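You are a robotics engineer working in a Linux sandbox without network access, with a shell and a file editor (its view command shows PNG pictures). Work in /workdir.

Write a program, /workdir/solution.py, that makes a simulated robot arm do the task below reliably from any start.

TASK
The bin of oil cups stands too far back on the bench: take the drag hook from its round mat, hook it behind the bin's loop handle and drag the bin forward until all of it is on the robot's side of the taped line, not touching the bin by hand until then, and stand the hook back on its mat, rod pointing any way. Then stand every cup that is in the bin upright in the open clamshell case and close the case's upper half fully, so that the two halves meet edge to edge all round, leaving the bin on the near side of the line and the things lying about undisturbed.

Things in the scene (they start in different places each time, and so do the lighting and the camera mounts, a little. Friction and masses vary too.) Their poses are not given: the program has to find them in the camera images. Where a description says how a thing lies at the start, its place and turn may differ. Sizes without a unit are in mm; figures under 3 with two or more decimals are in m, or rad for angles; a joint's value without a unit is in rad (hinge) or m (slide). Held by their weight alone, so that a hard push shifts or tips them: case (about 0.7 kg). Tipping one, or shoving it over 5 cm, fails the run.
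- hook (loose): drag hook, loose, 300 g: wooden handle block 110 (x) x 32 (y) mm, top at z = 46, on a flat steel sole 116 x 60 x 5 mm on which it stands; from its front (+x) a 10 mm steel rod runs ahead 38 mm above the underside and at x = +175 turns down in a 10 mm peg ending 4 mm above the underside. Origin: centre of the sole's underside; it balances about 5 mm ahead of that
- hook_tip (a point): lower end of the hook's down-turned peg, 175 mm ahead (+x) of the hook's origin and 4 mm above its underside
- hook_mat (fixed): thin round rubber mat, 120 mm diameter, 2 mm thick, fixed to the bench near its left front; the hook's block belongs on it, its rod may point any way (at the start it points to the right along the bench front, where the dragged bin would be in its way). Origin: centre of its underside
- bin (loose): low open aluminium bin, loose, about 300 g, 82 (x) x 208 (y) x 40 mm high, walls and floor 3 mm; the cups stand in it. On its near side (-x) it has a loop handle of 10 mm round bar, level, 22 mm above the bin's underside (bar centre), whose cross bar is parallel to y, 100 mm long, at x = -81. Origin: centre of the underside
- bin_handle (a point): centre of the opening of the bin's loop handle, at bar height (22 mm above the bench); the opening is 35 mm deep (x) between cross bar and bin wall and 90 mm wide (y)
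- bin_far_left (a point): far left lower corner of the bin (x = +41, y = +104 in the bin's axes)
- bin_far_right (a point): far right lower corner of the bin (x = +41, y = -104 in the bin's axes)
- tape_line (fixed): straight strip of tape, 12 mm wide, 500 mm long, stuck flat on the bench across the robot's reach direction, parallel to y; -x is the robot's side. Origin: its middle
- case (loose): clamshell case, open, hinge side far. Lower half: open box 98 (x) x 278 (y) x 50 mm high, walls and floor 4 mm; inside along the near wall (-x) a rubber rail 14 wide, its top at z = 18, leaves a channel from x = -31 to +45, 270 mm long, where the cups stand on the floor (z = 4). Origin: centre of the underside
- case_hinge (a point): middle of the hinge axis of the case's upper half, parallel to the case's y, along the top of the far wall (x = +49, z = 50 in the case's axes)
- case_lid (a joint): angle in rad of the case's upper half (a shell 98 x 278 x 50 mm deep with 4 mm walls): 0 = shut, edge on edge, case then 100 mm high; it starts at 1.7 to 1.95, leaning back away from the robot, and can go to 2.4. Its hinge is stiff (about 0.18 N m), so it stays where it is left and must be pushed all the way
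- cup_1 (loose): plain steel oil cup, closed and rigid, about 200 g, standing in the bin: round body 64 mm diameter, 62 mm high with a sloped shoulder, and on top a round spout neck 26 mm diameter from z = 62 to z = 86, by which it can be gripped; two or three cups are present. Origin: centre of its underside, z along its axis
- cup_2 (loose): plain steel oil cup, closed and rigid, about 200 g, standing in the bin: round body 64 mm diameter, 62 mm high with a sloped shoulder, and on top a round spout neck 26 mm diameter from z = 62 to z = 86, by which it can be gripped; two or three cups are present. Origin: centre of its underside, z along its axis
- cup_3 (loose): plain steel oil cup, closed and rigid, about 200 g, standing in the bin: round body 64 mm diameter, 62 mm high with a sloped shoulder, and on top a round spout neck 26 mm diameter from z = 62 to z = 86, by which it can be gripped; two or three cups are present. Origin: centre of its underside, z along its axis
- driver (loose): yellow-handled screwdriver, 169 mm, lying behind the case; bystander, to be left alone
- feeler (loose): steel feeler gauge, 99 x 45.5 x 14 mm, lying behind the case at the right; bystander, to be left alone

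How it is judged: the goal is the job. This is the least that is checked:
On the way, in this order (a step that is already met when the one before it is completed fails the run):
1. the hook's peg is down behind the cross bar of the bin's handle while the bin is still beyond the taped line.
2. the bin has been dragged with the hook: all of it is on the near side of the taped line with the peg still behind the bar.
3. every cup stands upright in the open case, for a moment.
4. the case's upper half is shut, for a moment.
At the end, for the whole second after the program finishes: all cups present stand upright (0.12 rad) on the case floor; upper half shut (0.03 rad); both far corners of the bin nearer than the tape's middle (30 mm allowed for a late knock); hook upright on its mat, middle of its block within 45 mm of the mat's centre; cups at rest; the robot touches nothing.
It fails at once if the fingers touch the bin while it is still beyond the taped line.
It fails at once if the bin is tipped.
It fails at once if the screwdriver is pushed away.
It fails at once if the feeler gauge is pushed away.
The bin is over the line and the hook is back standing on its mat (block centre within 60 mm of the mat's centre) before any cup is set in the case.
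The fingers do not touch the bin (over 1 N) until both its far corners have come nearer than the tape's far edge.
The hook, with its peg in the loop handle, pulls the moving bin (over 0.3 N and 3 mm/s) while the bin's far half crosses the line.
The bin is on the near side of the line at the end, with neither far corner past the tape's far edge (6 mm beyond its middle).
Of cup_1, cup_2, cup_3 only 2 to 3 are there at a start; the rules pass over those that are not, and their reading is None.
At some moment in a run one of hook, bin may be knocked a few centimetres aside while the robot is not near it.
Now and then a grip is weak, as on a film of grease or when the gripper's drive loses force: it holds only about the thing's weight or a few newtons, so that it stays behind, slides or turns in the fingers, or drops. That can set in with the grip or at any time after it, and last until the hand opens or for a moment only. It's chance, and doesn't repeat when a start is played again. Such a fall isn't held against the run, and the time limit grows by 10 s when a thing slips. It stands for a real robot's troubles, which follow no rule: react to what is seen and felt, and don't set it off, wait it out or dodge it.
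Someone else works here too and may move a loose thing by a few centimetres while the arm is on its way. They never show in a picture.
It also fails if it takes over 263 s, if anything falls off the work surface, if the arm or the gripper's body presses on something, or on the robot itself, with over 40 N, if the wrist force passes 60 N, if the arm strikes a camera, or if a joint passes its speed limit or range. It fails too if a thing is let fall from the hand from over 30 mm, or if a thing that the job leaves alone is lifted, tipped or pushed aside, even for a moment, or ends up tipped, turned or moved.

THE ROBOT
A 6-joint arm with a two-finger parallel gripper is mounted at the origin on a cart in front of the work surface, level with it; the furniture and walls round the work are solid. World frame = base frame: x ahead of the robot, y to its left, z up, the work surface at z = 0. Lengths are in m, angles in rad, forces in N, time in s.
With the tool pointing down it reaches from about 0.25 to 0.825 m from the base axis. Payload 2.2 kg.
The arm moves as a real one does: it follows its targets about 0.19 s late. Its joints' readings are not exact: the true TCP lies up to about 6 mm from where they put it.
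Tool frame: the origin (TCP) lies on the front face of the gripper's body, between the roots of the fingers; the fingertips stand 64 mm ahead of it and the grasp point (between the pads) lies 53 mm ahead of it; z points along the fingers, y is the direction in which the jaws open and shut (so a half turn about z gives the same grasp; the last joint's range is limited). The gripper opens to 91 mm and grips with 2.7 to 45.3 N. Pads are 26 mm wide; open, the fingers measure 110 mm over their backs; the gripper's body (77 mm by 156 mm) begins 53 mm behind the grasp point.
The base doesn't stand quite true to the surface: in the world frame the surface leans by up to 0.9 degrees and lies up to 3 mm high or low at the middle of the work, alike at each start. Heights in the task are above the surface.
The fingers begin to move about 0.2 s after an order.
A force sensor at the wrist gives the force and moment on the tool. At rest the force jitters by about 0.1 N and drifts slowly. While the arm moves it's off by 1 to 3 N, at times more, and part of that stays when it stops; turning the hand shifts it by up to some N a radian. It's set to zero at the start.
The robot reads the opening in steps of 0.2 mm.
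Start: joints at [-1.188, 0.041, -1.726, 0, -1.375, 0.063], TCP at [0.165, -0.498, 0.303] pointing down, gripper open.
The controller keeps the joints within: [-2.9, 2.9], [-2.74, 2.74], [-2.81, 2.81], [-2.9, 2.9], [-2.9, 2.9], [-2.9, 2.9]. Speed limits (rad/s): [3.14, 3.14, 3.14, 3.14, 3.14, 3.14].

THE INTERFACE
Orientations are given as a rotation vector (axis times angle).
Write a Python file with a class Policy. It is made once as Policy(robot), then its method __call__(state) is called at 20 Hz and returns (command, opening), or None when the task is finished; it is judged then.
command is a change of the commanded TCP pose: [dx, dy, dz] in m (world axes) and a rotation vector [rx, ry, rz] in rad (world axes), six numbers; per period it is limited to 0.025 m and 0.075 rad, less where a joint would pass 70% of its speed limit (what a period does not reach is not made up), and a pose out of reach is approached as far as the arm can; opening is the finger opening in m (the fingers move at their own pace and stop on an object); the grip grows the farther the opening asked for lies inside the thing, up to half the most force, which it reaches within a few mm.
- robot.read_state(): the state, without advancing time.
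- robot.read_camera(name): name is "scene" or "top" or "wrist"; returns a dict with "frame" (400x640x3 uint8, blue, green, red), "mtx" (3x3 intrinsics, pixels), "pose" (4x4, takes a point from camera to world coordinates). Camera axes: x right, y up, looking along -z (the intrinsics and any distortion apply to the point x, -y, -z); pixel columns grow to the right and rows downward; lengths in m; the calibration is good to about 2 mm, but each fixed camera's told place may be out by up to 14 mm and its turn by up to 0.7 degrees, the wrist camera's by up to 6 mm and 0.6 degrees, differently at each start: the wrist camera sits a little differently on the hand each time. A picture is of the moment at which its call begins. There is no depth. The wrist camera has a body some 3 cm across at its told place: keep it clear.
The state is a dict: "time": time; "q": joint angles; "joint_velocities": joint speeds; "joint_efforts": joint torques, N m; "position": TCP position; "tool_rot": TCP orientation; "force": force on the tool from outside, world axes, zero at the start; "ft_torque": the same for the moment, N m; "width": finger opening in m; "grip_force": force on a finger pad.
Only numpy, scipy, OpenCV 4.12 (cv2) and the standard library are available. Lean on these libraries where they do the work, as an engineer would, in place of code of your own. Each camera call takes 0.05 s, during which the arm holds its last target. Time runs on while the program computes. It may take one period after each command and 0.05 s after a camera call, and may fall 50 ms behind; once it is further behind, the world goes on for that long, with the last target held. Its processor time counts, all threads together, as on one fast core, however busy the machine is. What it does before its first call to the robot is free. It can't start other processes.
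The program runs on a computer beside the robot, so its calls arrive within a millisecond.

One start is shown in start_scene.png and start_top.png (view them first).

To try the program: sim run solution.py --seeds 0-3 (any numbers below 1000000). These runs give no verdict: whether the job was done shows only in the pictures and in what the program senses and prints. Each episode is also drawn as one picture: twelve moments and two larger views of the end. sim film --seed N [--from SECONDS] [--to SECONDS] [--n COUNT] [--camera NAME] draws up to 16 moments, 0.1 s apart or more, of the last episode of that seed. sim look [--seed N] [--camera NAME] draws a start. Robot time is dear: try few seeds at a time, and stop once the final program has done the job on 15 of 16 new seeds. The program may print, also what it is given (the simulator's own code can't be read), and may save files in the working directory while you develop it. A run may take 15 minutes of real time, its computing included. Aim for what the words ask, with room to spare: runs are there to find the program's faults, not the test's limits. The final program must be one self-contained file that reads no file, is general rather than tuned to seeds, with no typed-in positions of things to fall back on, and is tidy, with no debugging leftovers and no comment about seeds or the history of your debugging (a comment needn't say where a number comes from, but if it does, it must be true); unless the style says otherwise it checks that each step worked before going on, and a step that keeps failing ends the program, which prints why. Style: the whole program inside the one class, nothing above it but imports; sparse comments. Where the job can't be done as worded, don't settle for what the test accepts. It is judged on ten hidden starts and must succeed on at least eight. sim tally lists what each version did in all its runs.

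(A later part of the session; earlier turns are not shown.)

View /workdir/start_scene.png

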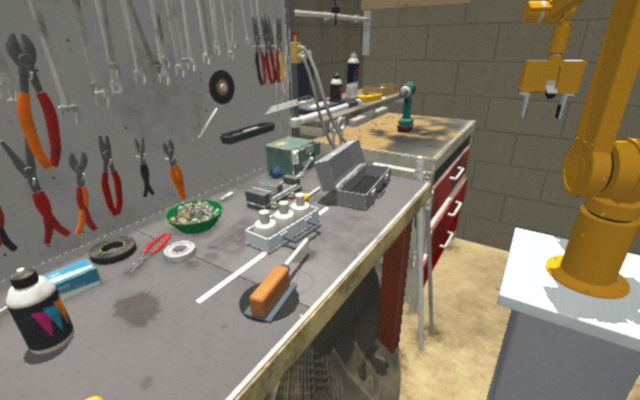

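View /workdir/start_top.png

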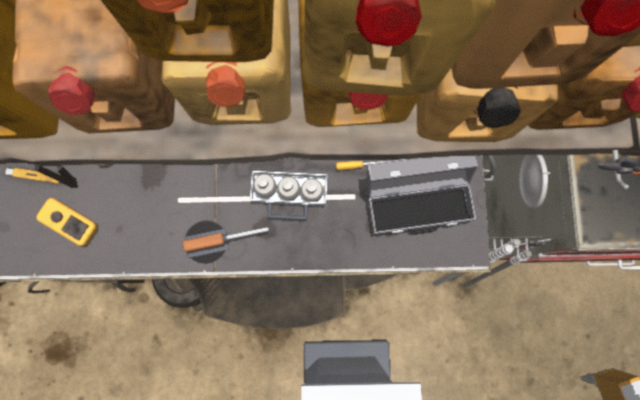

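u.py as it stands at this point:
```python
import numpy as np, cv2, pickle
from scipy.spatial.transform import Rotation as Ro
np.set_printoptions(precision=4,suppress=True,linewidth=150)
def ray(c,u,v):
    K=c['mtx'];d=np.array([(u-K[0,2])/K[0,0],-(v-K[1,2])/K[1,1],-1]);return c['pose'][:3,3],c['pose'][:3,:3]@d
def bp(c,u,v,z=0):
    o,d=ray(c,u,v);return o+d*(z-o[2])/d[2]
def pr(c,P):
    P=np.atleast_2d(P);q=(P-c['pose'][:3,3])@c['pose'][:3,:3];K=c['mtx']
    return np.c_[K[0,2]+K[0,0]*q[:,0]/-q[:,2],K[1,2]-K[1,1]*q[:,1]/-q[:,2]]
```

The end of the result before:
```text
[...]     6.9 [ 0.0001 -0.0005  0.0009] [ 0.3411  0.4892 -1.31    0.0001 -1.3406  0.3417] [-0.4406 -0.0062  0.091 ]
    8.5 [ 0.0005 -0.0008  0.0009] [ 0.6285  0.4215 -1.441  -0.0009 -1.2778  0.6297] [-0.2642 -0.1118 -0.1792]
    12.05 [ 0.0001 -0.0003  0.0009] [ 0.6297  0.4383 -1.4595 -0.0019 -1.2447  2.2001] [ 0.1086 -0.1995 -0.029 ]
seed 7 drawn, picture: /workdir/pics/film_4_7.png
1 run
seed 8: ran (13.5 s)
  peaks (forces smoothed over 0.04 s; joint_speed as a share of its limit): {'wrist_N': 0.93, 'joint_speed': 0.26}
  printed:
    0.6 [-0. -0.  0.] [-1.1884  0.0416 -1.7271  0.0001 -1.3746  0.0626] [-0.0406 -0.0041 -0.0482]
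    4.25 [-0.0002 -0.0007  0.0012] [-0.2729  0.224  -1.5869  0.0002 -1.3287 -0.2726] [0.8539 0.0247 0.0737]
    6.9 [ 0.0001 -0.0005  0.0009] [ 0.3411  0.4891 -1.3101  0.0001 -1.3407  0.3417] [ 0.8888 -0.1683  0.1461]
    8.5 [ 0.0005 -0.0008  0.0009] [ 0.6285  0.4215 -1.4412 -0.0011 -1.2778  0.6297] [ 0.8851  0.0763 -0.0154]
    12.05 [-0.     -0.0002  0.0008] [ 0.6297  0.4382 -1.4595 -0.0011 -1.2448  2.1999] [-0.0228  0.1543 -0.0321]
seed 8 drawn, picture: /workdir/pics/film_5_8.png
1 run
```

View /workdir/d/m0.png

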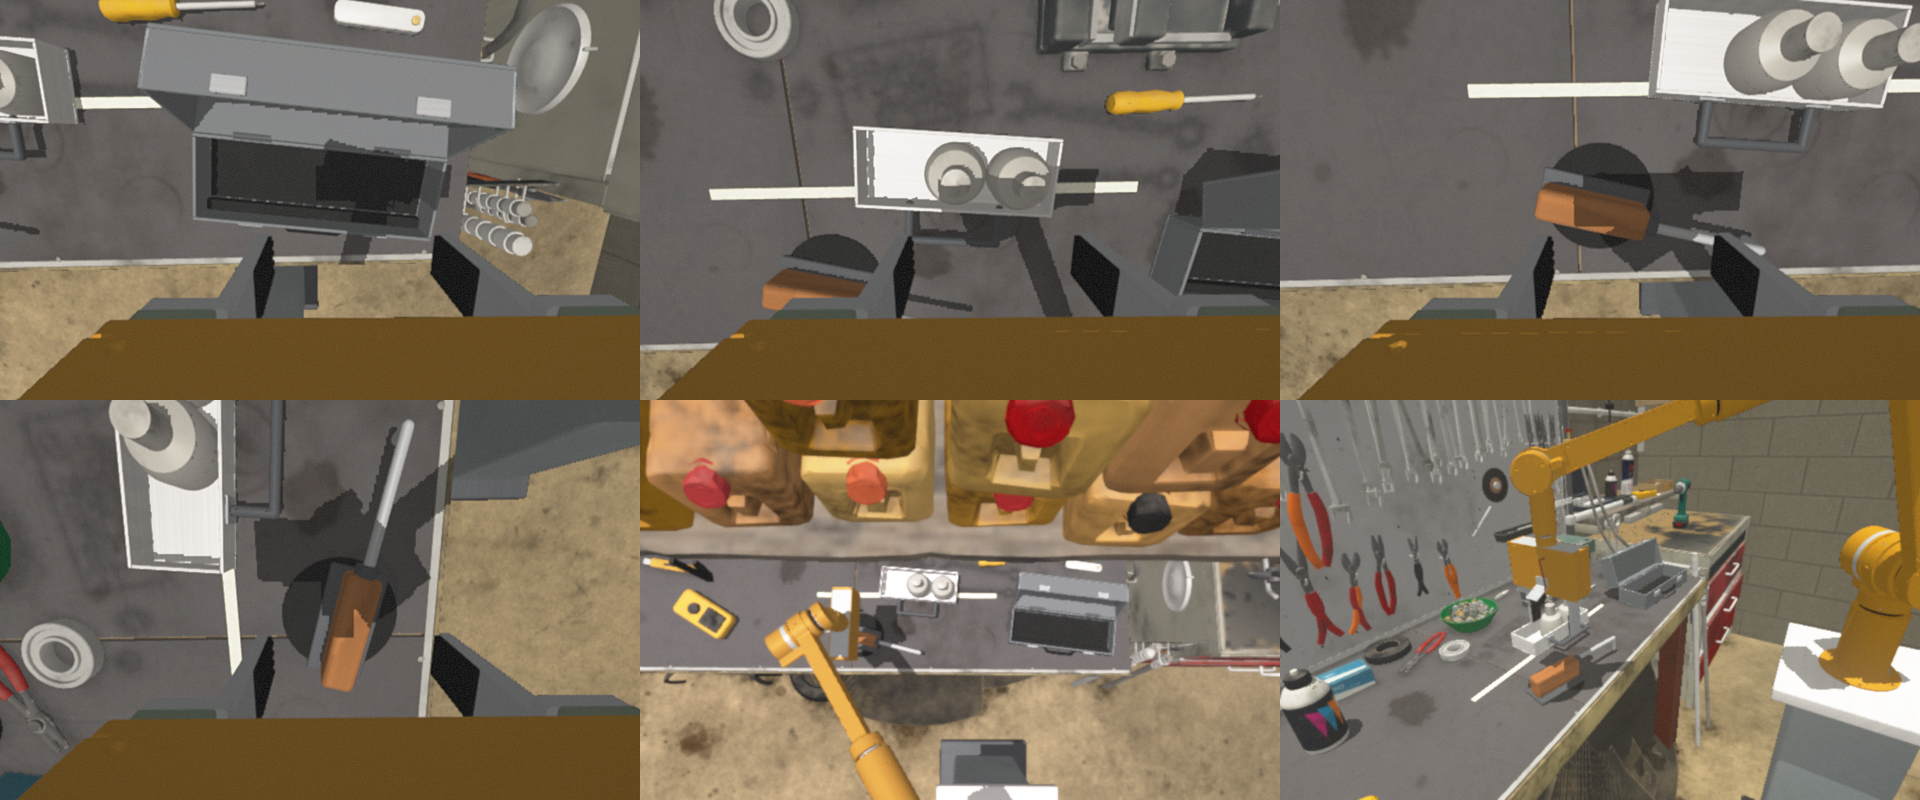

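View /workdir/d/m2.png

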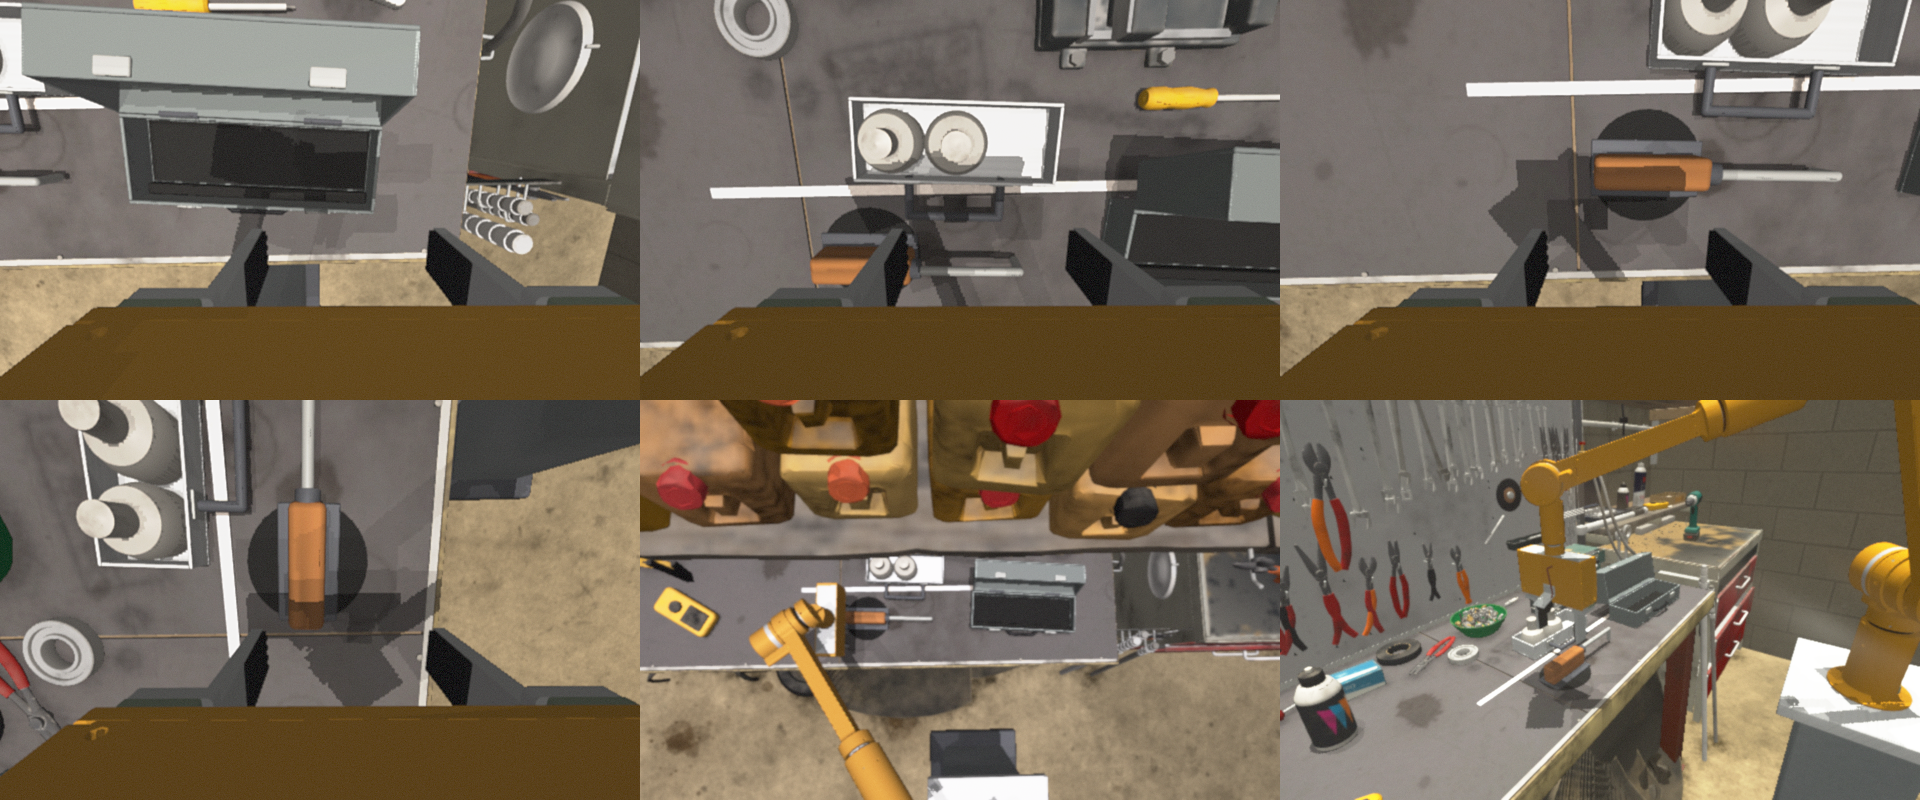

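```bash
cd /workdir; python3 -c "
from u import *
from scipy.optimize import least_squares
for k in range(4):
  S,L=pickle.load(open(f'd/v{k}.pkl','rb'))
  for s in S[1:3]:
    st=s['st'];T=np.eye(4);T[:3,:3]=Ro.from_rotvec(st['tool_rot']).as_matrix();T[:3,3]=st['position']
    X=np.linalg.inv(T)@s['wrist']['pose'];print(k,X[:3,3],Ro.from_matrix(X[:3,:3]).as_rotvec(),s['wrist']['mtx'][[0,0,1],[0,2,2]])
  print(S[0]['top']['pose'][:3,3],S[0]['scene']['pose'][:3,3])
Q=np.array([l['q'] for l in L]);P=np.array([l['position'] for l in L])
def fk(a,q):
  r=a[0]+a[1]*np.sin(q[:,1])+a[2]*np.sin(q[:,1]-q[:,2])+a[3]*np.sin(q[:,1]-q[:,2]-q[:,4])
  z=a[4]+a[1]*np.cos(q[:,1])+a[2]*np.cos(q[:,1]-q[:,2])+a[3]*np.cos(q[:,1]-q[:,2]-q[:,4])
  c,s=np.cos(q[:,0]),np.sin(q[:,0]);return np.c_[r*c-a[5]*s,r*s+a[5]*c,z]
r=least_squares(lambda a:(fk(a,Q)-P).ravel(),[0,.4,.4,.2,.2,0]);print(r.x,np.abs(r.fun).max())
for l in L[10:90:3]: print(l['time'],l['cmd'],l['position'],l['force'])
ims=[]
for k in (1,3):
  S,L=pickle.load(open(f'd/v{k}.pkl','rb'))
  ims.append(np.hstack([cv2.resize(S[1]['wrist']['frame'][0:300,80:540],None,fx=2.2,fy=2.2,interpolation=cv2.INTER_CUBIC),cv2.resize(S[2]['wrist']['frame'][70:270,200:500],None,fx=3.3,fy=3.3,interpolation=cv2.INTER_CUBIC)]))
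cv2.imwrite('d/m.png',np.vstack(ims))
"
```

View /workdir/d/m.png

```text
0 [ 0.0681 -0.0193 -0.0855] [2.0837 2.0856 0.2694] [281.1454 317.3986 200.2351]
0 [ 0.0681 -0.0193 -0.0855] [2.0837 2.0856 0.2694] [281.1454 317.3986 200.2351]
[0.4668 0.0891 1.3654] [0.1481 0.8032 0.4938]
1 [ 0.0681 -0.0193 -0.0854] [2.0836 2.0855 0.2695] [281.1454 317.3986 200.2351]
1 [ 0.0681 -0.0193 -0.0855] [2.0836 2.0856 0.2694] [281.1454 317.3986 200.2351]
[0.4503 0.0698 1.3923] [0.1409 0.8094 0.4946]
2 [ 0.0681 -0.0193 -0.0854] [2.0836 2.0855 0.2696] [281.1454 317.3986 200.2351]
2 [ 0.0681 -0.0193 -0.0855] [2.0836 2.0856 0.2695] [281.1454 317.3986 200.2351]
[0.4559 0.0862 1.3534] [0.1319 0.8166 0.486 ]
3 [ 0.0681 -0.0193 -0.0854] [2.0835 2.0855 0.2695] [281.1454 317.3986 200.2351]
3 [ 0.0681 -0.0193 -0.0855] [2.0836 2.0857 0.2694] [281.1454 317.3986 200.2351]
[0.4363 0.0797 1.3799] [0.138  0.8273 0.5089]
[ 0.0005  0.3915  0.5174  0.2366  0.2491 -0.0329] 0.00015885556390149436
0.5 [ 0.165  -0.4981  0.3019] [ 0.165  -0.4981  0.3019] [ 0.0673  0.1013 -0.1472]
0.8 [ 0.1654 -0.4977  0.3019] [ 0.165  -0.4981  0.302 ] [ 0.0801  0.1756 -0.073 ]
0.95 [ 0.1711 -0.4928  0.3019] [ 0.1651 -0.498   0.3024] [-0.2028  0.1454 -0.2818]
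1.1 [ 0.1828 -0.4826  0.3018] [ 0.17   -0.4952  0.3047] [-0.267   0.0734  0.0669]
1.25 [ 0.1995 -0.468   0.3017] [ 0.1808 -0.4853  0.3038] [ 0.0909  0.2545 -0.7499]
1.4 [ 0.2204 -0.4498  0.3015] [ 0.1966 -0.471   0.303 ] [-0.5919 -0.5261 -0.3379]
1.55 [ 0.2444 -0.4289  0.3014] [ 0.2167 -0.4536  0.3029] [0.0493 0.0923 0.2183]
1.7 [ 0.2707 -0.4061  0.3012] [ 0.2399 -0.4335  0.3027] [-0.2521  0.2286 -0.2406]
1.85 [ 0.2982 -0.3821  0.301 ] [ 0.2655 -0.4113  0.3026] [-0.2575  0.0211 -0.357 ]
2.0 [ 0.326  -0.3579  0.3008] [ 0.2925 -0.3877  0.3025] [ 0.2309  0.2119 -0.2253]
2.15 [ 0.3532 -0.3342  0.3007] [ 0.3199 -0.3636  0.3023] [ 0.7732 -0.613  -0.1754]
2.3 [ 0.3788 -0.3119  0.3005] [ 0.346  -0.3389  0.3022] [ 0.9896 -0.2715  0.3687]
2.45 [ 0.4019 -0.2918  0.3003] [ 0.3694 -0.3148  0.2997] [ 0.8258  0.0845 -0.5055]
2.6 [ 0.4215 -0.2748  0.3002] [ 0.3926 -0.2943  0.2993] [ 0.8404 -0.0381 -0.7947]
2.75 [ 0.4367 -0.2616  0.3001] [ 0.4127 -0.2767  0.2992] [-0.0768  0.3231 -0.3459]
2.9 [ 0.4465 -0.253   0.3   ] [ 0.4299 -0.2636  0.2998] [ 0.3506  0.1267 -0.3111]
3.05 [ 0.45 -0.25  0.3 ] [ 0.4424 -0.2552  0.3004] [ 0.2107 -0.4051  0.0118]
3.2 [ 0.4672 -0.2406  0.2953] [ 0.4491 -0.2508  0.3003] [0.5017 0.4568 0.0665]
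3.35 [ 0.505 -0.22   0.285] [ 0.4651 -0.2426  0.2971] [ 0.5544 -0.367  -0.1932]
3.5 [ 0.5428 -0.1994  0.2747] [ 0.4976 -0.2253  0.2883] [ 0.1288 -0.2782 -0.2708]
3.65 [ 0.56 -0.19  0.27] [ 0.5331 -0.2057  0.2782] [1.5288 0.0165 0.5193]
3.8 [ 0.56 -0.19  0.27] [ 0.5537 -0.1937  0.2717] [ 1.7514  0.4344 -0.2383]
3.95 [ 0.56 -0.19  0.27] [ 0.5587 -0.191   0.271 ] [1.1215 0.3188 0.0017]
4.1 [ 0.56 -0.19  0.27] [ 0.5595 -0.1908  0.2713] [ 0.7295  0.1311 -0.1427]
4.25 [ 0.56 -0.19  0.27] [ 0.5598 -0.1907  0.2712] [0.8539 0.0247 0.0737]
4.45 [ 0.5616 -0.1837  0.2695] [ 0.5601 -0.1902  0.2709] [ 0.8523 -0.1372 -0.0264]
4.6 [ 0.5661 -0.1663  0.2682] [ 0.5621 -0.1848  0.2709] [ 0.4877 -0.2802  0.6162]
```

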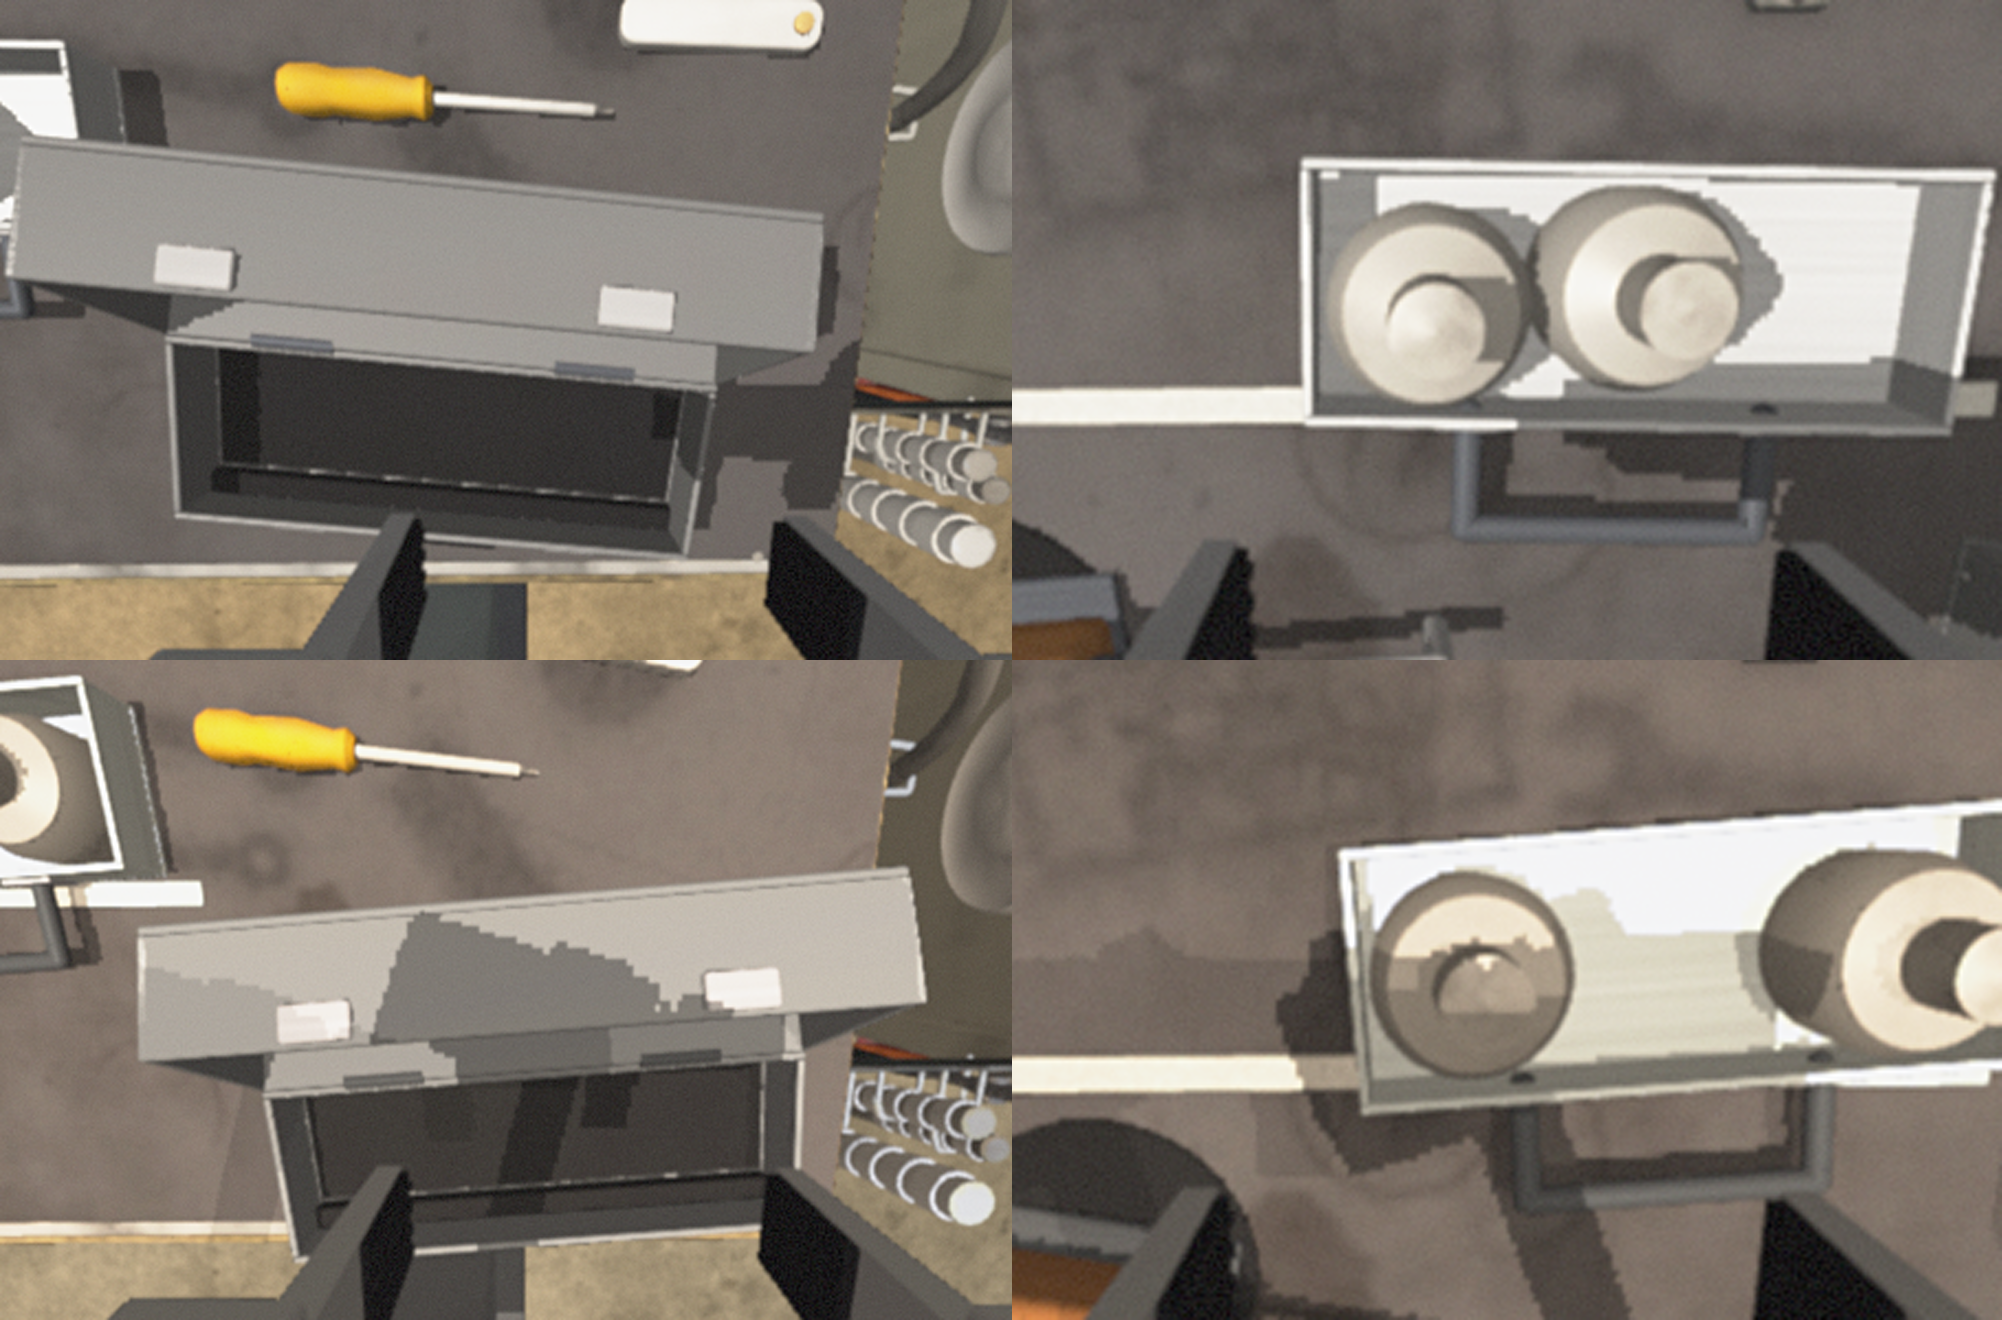

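```bash
cd /workdir; python3 -c "
from u import *
ims=[]
for k in range(4):
  S,L=pickle.load(open(f'd/v{k}.pkl','rb'))
  s=S[0];c=s['wrist'];st=s['st'];R=Ro.from_rotvec(st['tool_rot']).as_matrix()
  im=cv2.resize(cv2.convertScaleAbs(c['frame'][215:335,170:530],alpha=1.6),None,fx=5,fy=5,interpolation=cv2.INTER_CUBIC)
  P=np.array([[x,y,z] for x in(-.013,.013) for y in (-.0457,.0457) for z in (.064,.042)])
  for p in pr(c,P@R.T+st['position']): cv2.circle(im,tuple(((p-[170,215]+.5)*5).astype(int)),3,(0,0,255),-1)
  ims.append(im)
cv2.imwrite('d/m.png',np.vstack(ims[:3]))
S,L=pickle.load(open(f'd/v0.pkl','rb'));S2,L=pickle.load(open(f'd/v2.pkl','rb'))
f=lambda im:cv2.resize(im,None,fx=4,fy=4,interpolation=cv2.INTER_CUBIC)
cv2.imwrite('d/m0.png',np.vstack([f(S[3]['wrist']['frame'][0:260,220:640]),f(S2[3]['wrist']['frame'][90:240,220:640])]))
"
```

View /workdir/d/m.png

View /workdir/d/m0.png

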